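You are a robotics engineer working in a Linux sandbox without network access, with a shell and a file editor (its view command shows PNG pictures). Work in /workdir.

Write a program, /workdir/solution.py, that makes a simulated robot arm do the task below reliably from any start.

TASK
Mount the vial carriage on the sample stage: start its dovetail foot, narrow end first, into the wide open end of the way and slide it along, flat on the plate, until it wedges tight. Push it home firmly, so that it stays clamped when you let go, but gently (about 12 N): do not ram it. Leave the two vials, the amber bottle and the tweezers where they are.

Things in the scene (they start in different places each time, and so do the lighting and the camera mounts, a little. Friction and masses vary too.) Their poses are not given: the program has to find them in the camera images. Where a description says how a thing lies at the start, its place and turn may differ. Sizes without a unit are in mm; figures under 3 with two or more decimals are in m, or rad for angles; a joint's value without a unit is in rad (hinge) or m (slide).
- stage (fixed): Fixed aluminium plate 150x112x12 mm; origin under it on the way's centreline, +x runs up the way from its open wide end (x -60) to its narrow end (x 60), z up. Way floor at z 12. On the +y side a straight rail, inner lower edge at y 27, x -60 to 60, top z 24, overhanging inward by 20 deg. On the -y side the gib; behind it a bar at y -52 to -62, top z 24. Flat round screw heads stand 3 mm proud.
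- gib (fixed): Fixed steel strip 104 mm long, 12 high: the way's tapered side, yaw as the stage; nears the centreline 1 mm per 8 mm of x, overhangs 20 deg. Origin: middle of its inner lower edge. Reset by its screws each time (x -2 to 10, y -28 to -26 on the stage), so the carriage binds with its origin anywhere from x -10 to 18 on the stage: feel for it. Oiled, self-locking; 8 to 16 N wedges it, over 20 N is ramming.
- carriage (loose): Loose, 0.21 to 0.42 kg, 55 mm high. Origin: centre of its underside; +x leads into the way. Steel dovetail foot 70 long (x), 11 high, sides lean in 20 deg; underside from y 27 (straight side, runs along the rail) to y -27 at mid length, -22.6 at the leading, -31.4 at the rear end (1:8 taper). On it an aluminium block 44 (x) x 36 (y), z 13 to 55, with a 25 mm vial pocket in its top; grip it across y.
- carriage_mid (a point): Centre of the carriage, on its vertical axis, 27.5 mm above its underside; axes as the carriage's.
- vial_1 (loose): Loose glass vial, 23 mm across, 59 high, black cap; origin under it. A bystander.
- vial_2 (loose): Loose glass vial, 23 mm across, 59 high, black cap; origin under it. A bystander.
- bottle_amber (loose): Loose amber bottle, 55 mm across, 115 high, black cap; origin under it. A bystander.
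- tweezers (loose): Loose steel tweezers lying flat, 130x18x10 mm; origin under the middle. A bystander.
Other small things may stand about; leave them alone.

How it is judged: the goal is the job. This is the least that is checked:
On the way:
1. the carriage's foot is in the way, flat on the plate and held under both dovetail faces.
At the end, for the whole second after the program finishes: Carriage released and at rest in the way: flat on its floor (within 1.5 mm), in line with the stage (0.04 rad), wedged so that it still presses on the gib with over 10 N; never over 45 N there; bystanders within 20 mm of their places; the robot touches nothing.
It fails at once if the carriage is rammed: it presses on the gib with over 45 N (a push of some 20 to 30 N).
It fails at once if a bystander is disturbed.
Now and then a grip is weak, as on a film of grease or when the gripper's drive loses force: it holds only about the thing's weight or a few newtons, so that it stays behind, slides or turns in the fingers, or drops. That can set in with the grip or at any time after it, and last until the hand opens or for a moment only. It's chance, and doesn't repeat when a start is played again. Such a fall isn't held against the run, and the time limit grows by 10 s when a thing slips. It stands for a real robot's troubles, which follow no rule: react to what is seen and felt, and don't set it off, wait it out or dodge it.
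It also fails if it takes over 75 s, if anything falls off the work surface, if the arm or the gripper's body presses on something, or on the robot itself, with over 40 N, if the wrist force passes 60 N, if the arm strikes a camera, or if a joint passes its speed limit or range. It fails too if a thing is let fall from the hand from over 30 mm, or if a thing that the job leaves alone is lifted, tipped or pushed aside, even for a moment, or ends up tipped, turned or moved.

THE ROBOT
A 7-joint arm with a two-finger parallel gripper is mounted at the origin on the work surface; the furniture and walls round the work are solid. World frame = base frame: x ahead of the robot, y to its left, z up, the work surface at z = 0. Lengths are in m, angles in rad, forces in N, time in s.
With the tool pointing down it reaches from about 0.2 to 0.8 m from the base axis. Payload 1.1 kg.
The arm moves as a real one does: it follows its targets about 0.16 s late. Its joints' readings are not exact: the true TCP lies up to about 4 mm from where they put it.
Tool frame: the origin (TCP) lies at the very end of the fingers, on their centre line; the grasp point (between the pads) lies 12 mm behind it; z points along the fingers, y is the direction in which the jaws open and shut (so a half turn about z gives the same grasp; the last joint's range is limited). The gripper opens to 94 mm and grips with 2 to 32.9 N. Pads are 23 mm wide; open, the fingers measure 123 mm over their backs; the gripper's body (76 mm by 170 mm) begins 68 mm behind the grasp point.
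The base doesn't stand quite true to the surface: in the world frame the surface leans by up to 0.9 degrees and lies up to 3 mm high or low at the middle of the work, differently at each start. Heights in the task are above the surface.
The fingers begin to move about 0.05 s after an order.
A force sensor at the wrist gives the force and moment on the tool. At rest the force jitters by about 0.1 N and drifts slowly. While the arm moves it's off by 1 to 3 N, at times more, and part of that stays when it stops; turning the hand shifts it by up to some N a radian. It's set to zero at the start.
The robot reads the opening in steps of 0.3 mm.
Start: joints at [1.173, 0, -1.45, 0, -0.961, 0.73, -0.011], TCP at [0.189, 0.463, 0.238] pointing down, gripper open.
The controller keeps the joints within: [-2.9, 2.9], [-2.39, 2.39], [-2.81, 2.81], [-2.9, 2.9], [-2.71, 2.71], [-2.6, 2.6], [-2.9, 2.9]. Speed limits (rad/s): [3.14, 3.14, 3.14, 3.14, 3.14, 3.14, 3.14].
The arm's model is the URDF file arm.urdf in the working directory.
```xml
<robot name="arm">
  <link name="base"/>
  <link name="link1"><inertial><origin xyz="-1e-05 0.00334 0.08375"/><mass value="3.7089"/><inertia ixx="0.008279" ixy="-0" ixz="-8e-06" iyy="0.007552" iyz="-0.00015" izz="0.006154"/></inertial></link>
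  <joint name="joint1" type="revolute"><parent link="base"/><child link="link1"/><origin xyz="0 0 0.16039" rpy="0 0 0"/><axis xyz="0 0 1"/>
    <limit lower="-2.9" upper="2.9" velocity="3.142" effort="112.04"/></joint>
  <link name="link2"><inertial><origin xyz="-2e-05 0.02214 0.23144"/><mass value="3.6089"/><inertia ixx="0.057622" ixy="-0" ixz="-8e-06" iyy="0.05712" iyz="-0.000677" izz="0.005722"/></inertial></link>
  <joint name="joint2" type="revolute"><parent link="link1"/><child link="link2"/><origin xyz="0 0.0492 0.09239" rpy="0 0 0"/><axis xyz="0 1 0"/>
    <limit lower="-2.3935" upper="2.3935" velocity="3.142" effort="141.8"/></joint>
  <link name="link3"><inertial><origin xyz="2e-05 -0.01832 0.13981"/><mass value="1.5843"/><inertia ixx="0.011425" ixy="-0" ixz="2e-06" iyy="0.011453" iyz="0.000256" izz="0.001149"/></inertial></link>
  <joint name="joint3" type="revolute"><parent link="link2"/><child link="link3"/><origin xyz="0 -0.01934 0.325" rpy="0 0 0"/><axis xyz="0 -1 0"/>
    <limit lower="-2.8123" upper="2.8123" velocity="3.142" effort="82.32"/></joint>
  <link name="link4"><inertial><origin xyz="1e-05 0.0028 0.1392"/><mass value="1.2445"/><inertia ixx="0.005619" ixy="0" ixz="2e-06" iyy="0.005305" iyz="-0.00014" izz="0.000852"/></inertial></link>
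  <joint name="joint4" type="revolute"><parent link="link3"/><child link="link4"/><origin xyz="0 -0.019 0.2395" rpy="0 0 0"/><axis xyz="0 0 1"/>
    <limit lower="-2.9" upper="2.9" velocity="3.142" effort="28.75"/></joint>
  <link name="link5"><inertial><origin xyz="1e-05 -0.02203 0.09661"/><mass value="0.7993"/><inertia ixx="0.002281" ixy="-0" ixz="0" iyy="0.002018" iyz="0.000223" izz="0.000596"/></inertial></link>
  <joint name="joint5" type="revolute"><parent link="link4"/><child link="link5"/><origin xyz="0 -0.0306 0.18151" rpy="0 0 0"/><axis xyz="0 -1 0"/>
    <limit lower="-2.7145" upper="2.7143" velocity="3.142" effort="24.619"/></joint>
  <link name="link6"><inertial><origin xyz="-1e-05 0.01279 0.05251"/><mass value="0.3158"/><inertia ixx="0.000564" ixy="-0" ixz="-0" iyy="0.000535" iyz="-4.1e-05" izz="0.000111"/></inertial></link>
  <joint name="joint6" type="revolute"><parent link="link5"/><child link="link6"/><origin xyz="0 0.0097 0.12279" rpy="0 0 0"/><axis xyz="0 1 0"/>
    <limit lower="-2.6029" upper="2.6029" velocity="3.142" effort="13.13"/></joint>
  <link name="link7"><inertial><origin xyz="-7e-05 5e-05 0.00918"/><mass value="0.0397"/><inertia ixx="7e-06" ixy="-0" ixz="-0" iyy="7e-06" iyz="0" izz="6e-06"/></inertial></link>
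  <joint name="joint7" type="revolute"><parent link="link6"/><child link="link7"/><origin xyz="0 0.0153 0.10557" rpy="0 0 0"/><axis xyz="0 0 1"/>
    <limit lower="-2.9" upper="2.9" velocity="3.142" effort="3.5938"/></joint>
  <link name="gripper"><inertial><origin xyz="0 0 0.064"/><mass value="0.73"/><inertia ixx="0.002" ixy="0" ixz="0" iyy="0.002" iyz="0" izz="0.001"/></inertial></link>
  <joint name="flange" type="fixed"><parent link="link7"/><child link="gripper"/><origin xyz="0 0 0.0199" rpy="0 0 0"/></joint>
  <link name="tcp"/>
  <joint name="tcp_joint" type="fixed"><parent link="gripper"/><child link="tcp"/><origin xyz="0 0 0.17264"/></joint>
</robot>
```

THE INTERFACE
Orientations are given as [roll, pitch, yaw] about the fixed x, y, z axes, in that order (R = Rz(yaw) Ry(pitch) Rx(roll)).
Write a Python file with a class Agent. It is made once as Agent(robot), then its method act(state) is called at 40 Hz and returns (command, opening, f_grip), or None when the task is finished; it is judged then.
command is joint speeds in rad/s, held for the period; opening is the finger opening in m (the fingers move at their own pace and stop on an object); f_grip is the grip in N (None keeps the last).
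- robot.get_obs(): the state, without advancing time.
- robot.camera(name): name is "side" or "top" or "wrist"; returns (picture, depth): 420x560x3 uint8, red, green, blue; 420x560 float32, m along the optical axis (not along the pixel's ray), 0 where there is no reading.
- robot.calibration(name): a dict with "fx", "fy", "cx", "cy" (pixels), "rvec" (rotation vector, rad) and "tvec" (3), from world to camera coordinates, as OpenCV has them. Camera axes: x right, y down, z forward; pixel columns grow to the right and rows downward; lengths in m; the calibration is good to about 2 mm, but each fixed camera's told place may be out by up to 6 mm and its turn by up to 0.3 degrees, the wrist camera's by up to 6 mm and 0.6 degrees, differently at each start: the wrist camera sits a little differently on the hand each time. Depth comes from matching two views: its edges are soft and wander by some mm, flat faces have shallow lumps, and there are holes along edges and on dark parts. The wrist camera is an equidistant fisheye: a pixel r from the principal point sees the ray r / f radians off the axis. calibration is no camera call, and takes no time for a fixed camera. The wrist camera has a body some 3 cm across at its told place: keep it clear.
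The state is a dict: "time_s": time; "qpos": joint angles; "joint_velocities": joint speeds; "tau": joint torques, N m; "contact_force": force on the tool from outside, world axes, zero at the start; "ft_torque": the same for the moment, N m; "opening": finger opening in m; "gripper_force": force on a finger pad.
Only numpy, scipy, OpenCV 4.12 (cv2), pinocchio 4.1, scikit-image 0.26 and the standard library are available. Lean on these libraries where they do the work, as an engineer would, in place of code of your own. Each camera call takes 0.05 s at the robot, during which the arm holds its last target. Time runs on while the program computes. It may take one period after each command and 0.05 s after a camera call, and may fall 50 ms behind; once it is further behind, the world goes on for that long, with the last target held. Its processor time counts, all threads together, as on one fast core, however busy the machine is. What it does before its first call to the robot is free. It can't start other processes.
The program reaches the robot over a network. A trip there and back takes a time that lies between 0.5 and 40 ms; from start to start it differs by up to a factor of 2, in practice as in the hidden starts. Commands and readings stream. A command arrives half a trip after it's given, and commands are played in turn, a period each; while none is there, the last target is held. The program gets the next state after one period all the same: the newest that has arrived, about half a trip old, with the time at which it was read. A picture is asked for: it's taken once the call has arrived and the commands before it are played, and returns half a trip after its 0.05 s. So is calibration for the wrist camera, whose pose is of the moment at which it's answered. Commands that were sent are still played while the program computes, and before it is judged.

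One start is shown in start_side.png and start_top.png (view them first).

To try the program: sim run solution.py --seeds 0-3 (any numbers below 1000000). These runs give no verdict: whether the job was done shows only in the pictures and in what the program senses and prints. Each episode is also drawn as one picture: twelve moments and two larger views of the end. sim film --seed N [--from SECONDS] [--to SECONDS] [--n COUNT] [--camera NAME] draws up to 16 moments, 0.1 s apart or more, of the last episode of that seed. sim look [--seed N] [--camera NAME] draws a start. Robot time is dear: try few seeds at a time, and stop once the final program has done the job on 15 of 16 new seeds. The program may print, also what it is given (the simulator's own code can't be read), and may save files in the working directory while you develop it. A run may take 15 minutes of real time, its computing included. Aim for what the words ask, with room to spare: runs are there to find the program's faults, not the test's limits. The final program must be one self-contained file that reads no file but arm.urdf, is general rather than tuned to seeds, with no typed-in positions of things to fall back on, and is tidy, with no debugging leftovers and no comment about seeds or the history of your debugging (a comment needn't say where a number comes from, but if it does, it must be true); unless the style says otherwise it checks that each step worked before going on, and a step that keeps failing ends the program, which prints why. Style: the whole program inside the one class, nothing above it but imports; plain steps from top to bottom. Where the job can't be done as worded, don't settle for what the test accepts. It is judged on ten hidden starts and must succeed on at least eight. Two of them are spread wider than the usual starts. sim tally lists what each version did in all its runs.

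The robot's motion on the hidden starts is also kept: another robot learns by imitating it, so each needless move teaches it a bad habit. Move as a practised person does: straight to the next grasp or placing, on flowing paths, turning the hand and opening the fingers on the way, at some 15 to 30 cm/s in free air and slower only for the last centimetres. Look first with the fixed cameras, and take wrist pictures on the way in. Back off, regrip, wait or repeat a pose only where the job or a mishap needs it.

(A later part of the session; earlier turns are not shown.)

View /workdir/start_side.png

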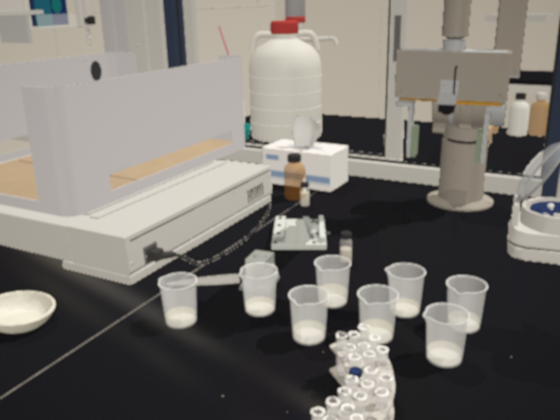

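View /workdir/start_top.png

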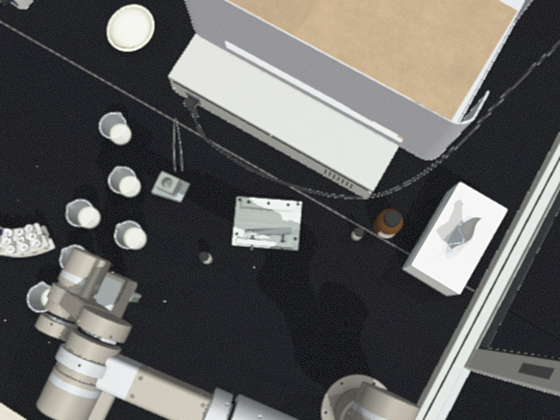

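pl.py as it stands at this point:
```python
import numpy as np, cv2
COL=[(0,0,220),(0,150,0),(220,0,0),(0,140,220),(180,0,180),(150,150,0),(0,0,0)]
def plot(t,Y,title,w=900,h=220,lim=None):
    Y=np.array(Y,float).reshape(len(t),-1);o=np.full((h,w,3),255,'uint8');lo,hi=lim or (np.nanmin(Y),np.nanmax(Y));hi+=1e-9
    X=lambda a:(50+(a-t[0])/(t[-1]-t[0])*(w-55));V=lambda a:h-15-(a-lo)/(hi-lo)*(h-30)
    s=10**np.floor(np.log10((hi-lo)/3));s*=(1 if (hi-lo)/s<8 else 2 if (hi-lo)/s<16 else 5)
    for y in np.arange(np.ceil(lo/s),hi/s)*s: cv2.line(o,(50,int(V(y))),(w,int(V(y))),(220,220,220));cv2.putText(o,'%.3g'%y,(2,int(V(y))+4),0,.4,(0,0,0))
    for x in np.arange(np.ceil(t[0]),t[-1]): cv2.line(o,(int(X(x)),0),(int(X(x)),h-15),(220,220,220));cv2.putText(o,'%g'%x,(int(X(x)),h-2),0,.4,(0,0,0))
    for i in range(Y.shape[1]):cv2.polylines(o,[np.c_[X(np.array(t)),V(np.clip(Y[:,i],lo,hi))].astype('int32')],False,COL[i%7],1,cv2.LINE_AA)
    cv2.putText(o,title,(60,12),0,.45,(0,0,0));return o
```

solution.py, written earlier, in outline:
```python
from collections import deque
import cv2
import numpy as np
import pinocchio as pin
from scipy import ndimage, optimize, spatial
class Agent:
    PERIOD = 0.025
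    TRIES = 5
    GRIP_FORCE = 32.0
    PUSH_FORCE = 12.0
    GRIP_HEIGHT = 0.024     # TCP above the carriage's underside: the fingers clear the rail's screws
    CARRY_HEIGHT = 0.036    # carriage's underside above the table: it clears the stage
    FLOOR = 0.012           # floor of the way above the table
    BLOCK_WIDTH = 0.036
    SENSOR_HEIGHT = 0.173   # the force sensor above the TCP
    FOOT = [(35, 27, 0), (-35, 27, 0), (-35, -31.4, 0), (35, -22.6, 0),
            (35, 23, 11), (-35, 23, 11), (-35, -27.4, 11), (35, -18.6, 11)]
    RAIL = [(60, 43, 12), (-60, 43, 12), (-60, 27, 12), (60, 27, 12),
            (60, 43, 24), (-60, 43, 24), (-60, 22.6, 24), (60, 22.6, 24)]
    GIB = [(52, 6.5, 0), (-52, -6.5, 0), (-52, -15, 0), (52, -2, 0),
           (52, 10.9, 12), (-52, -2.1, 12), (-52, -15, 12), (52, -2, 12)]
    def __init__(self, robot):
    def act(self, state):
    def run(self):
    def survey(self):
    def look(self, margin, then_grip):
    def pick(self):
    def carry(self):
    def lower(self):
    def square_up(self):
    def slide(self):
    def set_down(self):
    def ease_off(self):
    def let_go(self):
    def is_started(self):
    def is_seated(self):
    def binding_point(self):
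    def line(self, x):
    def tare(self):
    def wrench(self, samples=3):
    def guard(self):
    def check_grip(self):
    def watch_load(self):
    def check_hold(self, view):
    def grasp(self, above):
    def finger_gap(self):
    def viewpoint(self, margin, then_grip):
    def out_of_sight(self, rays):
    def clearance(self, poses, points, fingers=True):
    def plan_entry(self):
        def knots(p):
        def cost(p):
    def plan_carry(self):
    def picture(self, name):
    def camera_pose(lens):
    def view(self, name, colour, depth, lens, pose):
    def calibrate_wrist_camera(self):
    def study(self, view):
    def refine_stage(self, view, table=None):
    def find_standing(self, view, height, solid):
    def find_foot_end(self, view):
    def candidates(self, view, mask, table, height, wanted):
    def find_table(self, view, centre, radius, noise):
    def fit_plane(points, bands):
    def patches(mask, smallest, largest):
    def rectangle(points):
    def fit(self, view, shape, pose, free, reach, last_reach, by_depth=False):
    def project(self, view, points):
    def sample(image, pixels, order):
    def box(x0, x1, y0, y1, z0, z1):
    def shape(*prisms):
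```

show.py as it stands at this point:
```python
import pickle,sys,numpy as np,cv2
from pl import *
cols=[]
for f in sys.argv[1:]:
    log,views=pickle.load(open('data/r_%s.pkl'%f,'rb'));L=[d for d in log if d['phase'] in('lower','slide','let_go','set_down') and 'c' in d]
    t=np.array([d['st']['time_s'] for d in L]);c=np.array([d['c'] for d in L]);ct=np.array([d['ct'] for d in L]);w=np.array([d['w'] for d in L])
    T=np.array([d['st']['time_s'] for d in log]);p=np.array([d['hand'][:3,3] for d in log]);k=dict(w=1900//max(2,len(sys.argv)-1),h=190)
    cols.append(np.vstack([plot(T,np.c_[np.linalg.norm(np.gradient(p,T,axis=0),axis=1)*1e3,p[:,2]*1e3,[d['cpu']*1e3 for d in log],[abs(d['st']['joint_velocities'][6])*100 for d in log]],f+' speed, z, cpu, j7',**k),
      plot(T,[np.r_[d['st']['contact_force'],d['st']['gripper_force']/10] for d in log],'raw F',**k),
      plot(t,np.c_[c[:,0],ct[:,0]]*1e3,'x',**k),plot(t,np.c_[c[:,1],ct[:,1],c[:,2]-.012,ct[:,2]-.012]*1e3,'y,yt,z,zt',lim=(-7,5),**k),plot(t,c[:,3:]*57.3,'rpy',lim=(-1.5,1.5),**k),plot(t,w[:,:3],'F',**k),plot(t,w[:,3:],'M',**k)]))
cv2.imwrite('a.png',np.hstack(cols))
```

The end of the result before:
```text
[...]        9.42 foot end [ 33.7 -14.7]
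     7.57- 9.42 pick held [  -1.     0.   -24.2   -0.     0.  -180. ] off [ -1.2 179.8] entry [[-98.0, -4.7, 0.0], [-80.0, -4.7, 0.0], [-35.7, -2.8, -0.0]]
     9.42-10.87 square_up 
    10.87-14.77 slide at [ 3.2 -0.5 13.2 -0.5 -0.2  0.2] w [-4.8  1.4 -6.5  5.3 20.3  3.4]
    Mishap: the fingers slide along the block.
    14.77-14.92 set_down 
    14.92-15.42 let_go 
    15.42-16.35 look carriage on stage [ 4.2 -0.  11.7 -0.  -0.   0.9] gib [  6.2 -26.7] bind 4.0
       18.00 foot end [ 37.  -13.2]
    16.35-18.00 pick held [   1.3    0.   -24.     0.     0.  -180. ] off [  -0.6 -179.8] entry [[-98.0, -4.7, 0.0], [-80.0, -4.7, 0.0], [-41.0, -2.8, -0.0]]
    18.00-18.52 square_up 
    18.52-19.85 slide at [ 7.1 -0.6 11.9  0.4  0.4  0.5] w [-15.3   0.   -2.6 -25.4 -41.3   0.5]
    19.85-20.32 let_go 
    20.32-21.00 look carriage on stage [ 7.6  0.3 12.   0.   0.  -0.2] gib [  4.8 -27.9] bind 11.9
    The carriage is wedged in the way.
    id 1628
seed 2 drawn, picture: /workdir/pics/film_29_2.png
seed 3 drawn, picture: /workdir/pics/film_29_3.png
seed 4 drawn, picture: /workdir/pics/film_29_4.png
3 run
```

```bash
cd /workdir; sed -i "s/in('lower','slide'/in('square_up','lower','slide'/" show.py; python show.py 1630 1628; cat > vv.py <<'E'
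import pickle,sys
from solution import *
A=Agent(None);ims=[]
for f in sys.argv[1:]:
  log,views=pickle.load(open('data/r_%s.pkl'%f,'rb'))
  for i,v in enumerate(views):
    if v['name']=='top':continue
    n=views[i+1] if i+1<len(views) else v
    v=dict(v,pose=pin.SE3(v['pose']));o=cv2.cvtColor(v['grey'],cv2.COLOR_GRAY2BGR)
    for sh,T in((A.stage_shape,n['stage']),(A.carriage_shape,n['carriage']))[:2 if v['phase']=='look' else 1]:
        for p in A.project(v,A.apply(pin.SE3(T),sh[0][::2,0]))[0].round().astype(int):
            if 0<=p[0]<560 and 0<=p[1]<420:o[p[1],p[0]]=(0,0,255)
    cv2.putText(o,'%s %s %.1f'%(f,v['phase'],v['t']),(5,15),0,.5,(0,255,0));ims.append(o[:380])
ims=ims[:12];ims+=[ims[0]*0]*(-len(ims)%3)
cv2.imwrite('b.png',np.vstack([np.hstack(ims[i:i+3]) for i in range(0,len(ims),3)]))
E
python vv.py 1628 1630
```

View /workdir/a.png

View /workdir/b.png

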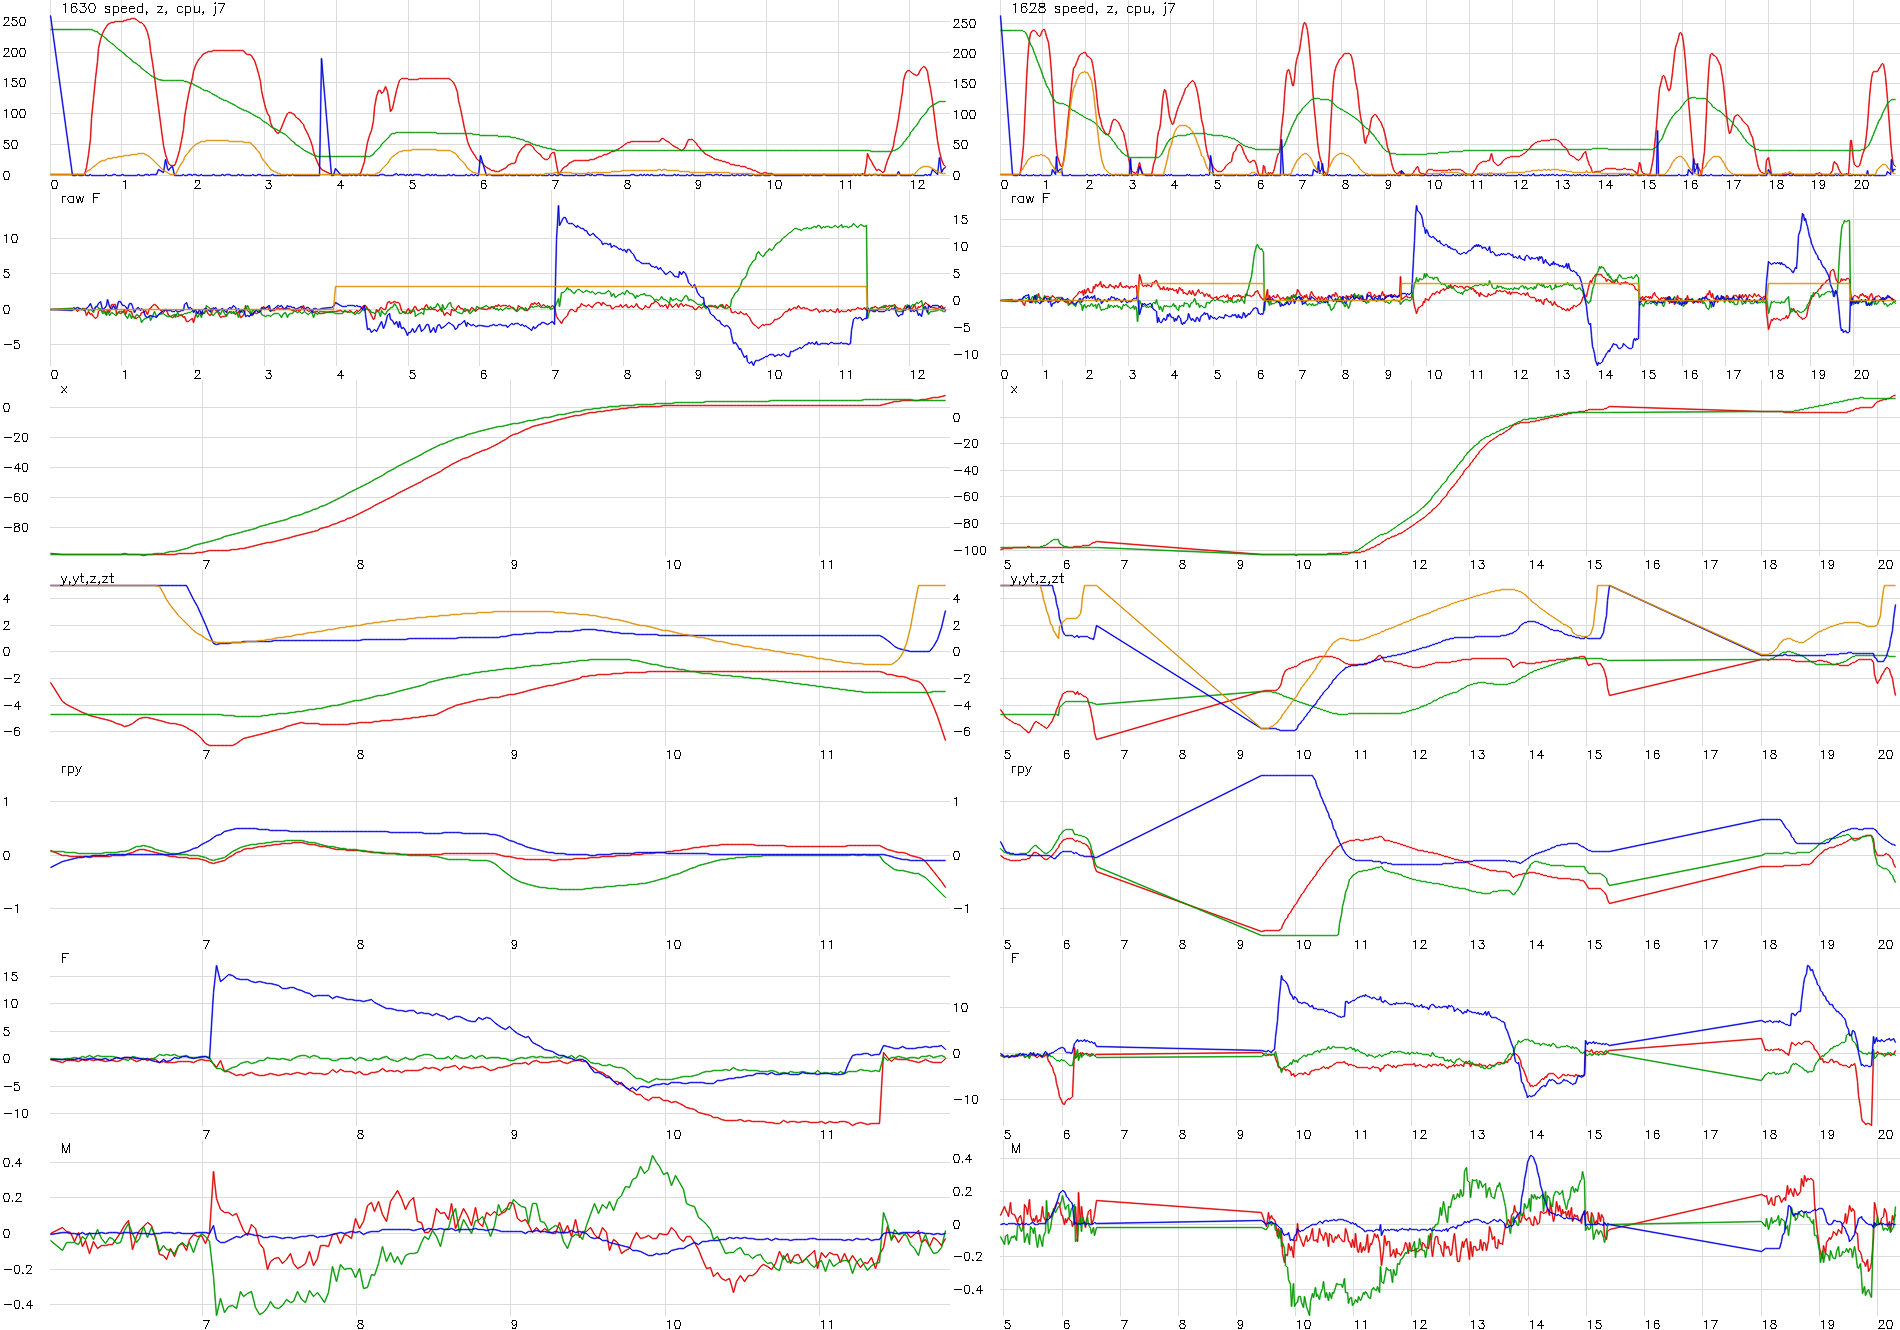

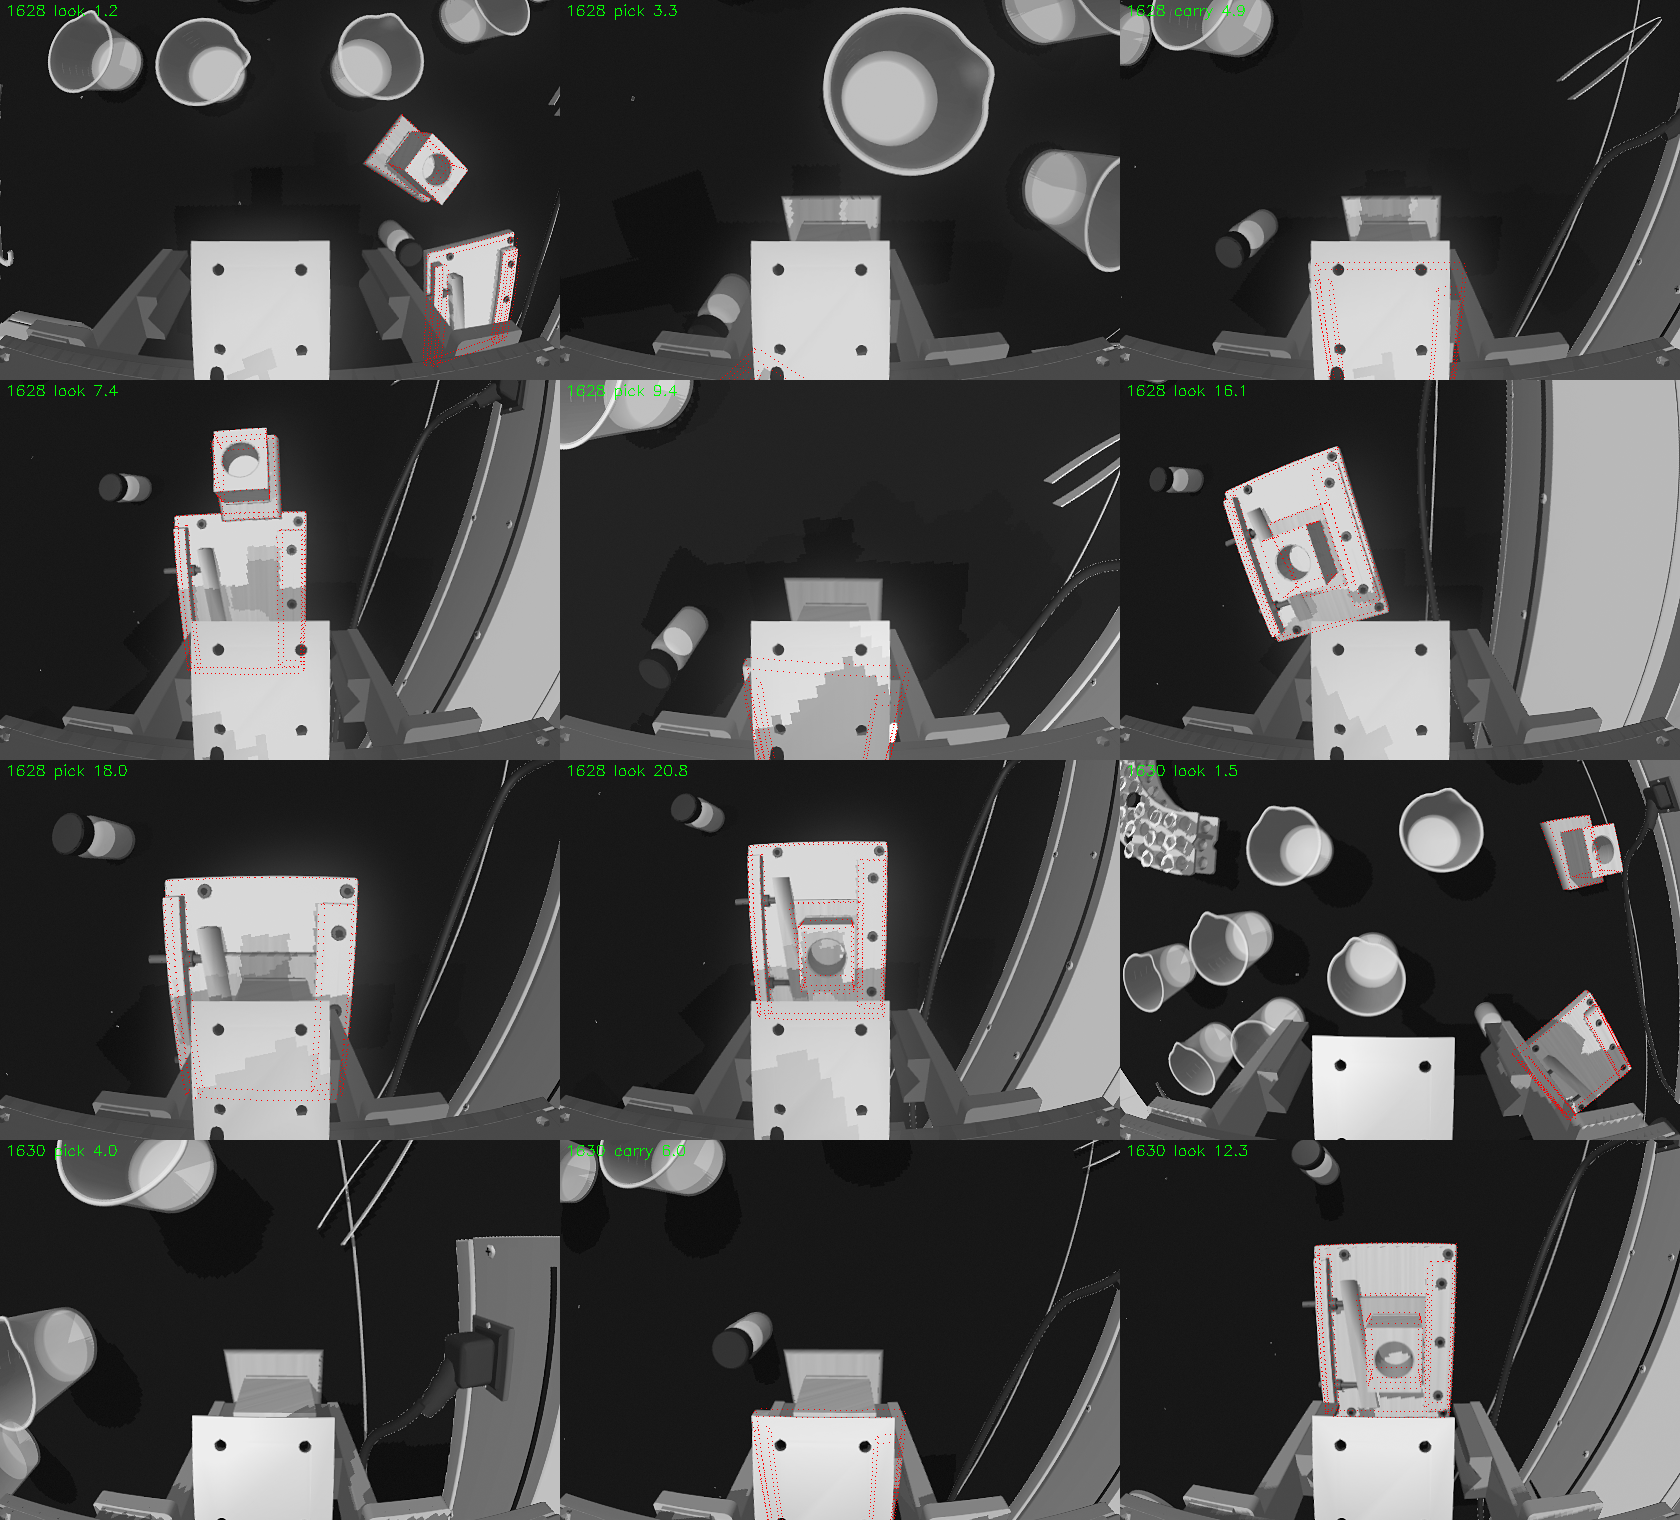

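```bash
cd /workdir; cat > v8.py <<'E'
import pickle,sys,numpy as np,cv2
from pl import *
from scipy.signal import lfilter
cols=[]
for f in sys.argv[1:]:
    log,views=pickle.load(open('data/r_%s.pkl'%f,'rb'));log=[d for d in log if d['st']['time_s']<14]
    t=np.array([d['st']['time_s'] for d in log]);Q=np.array([d['st']['qpos'] for d in log]);C=np.array([d.get('qref',d['q']) for d in log])
    tt=np.arange(0,t[-1],.002);a=np.exp(-.002/.087)
    E=np.array([Q[:,j]-np.interp(t,tt,lfilter([1-a],[1,-a],np.interp(tt-.089,t,C[:,j])-C[0,j]))-C[0,j] for j in range(7)]).T*1e3
    k=dict(w=950,h=300)
    V=np.gradient(C,t,axis=0)
    cols.append(np.vstack([plot(t,V,'v',lim=(-.15,.15),**k),plot(t,np.c_[abs(V).max(1)],'vmax',lim=(0,.8),**k),plot(t,E,'err',lim=(-15,15),**k),plot(t,[np.r_[d['st']['contact_force'],np.linalg.norm(d['st']['contact_force'])] for d in log],'F',**k)]))
cv2.imwrite('a.png',np.hstack(cols))
E
python v8.py 1630 1627
```

View /workdir/a.png

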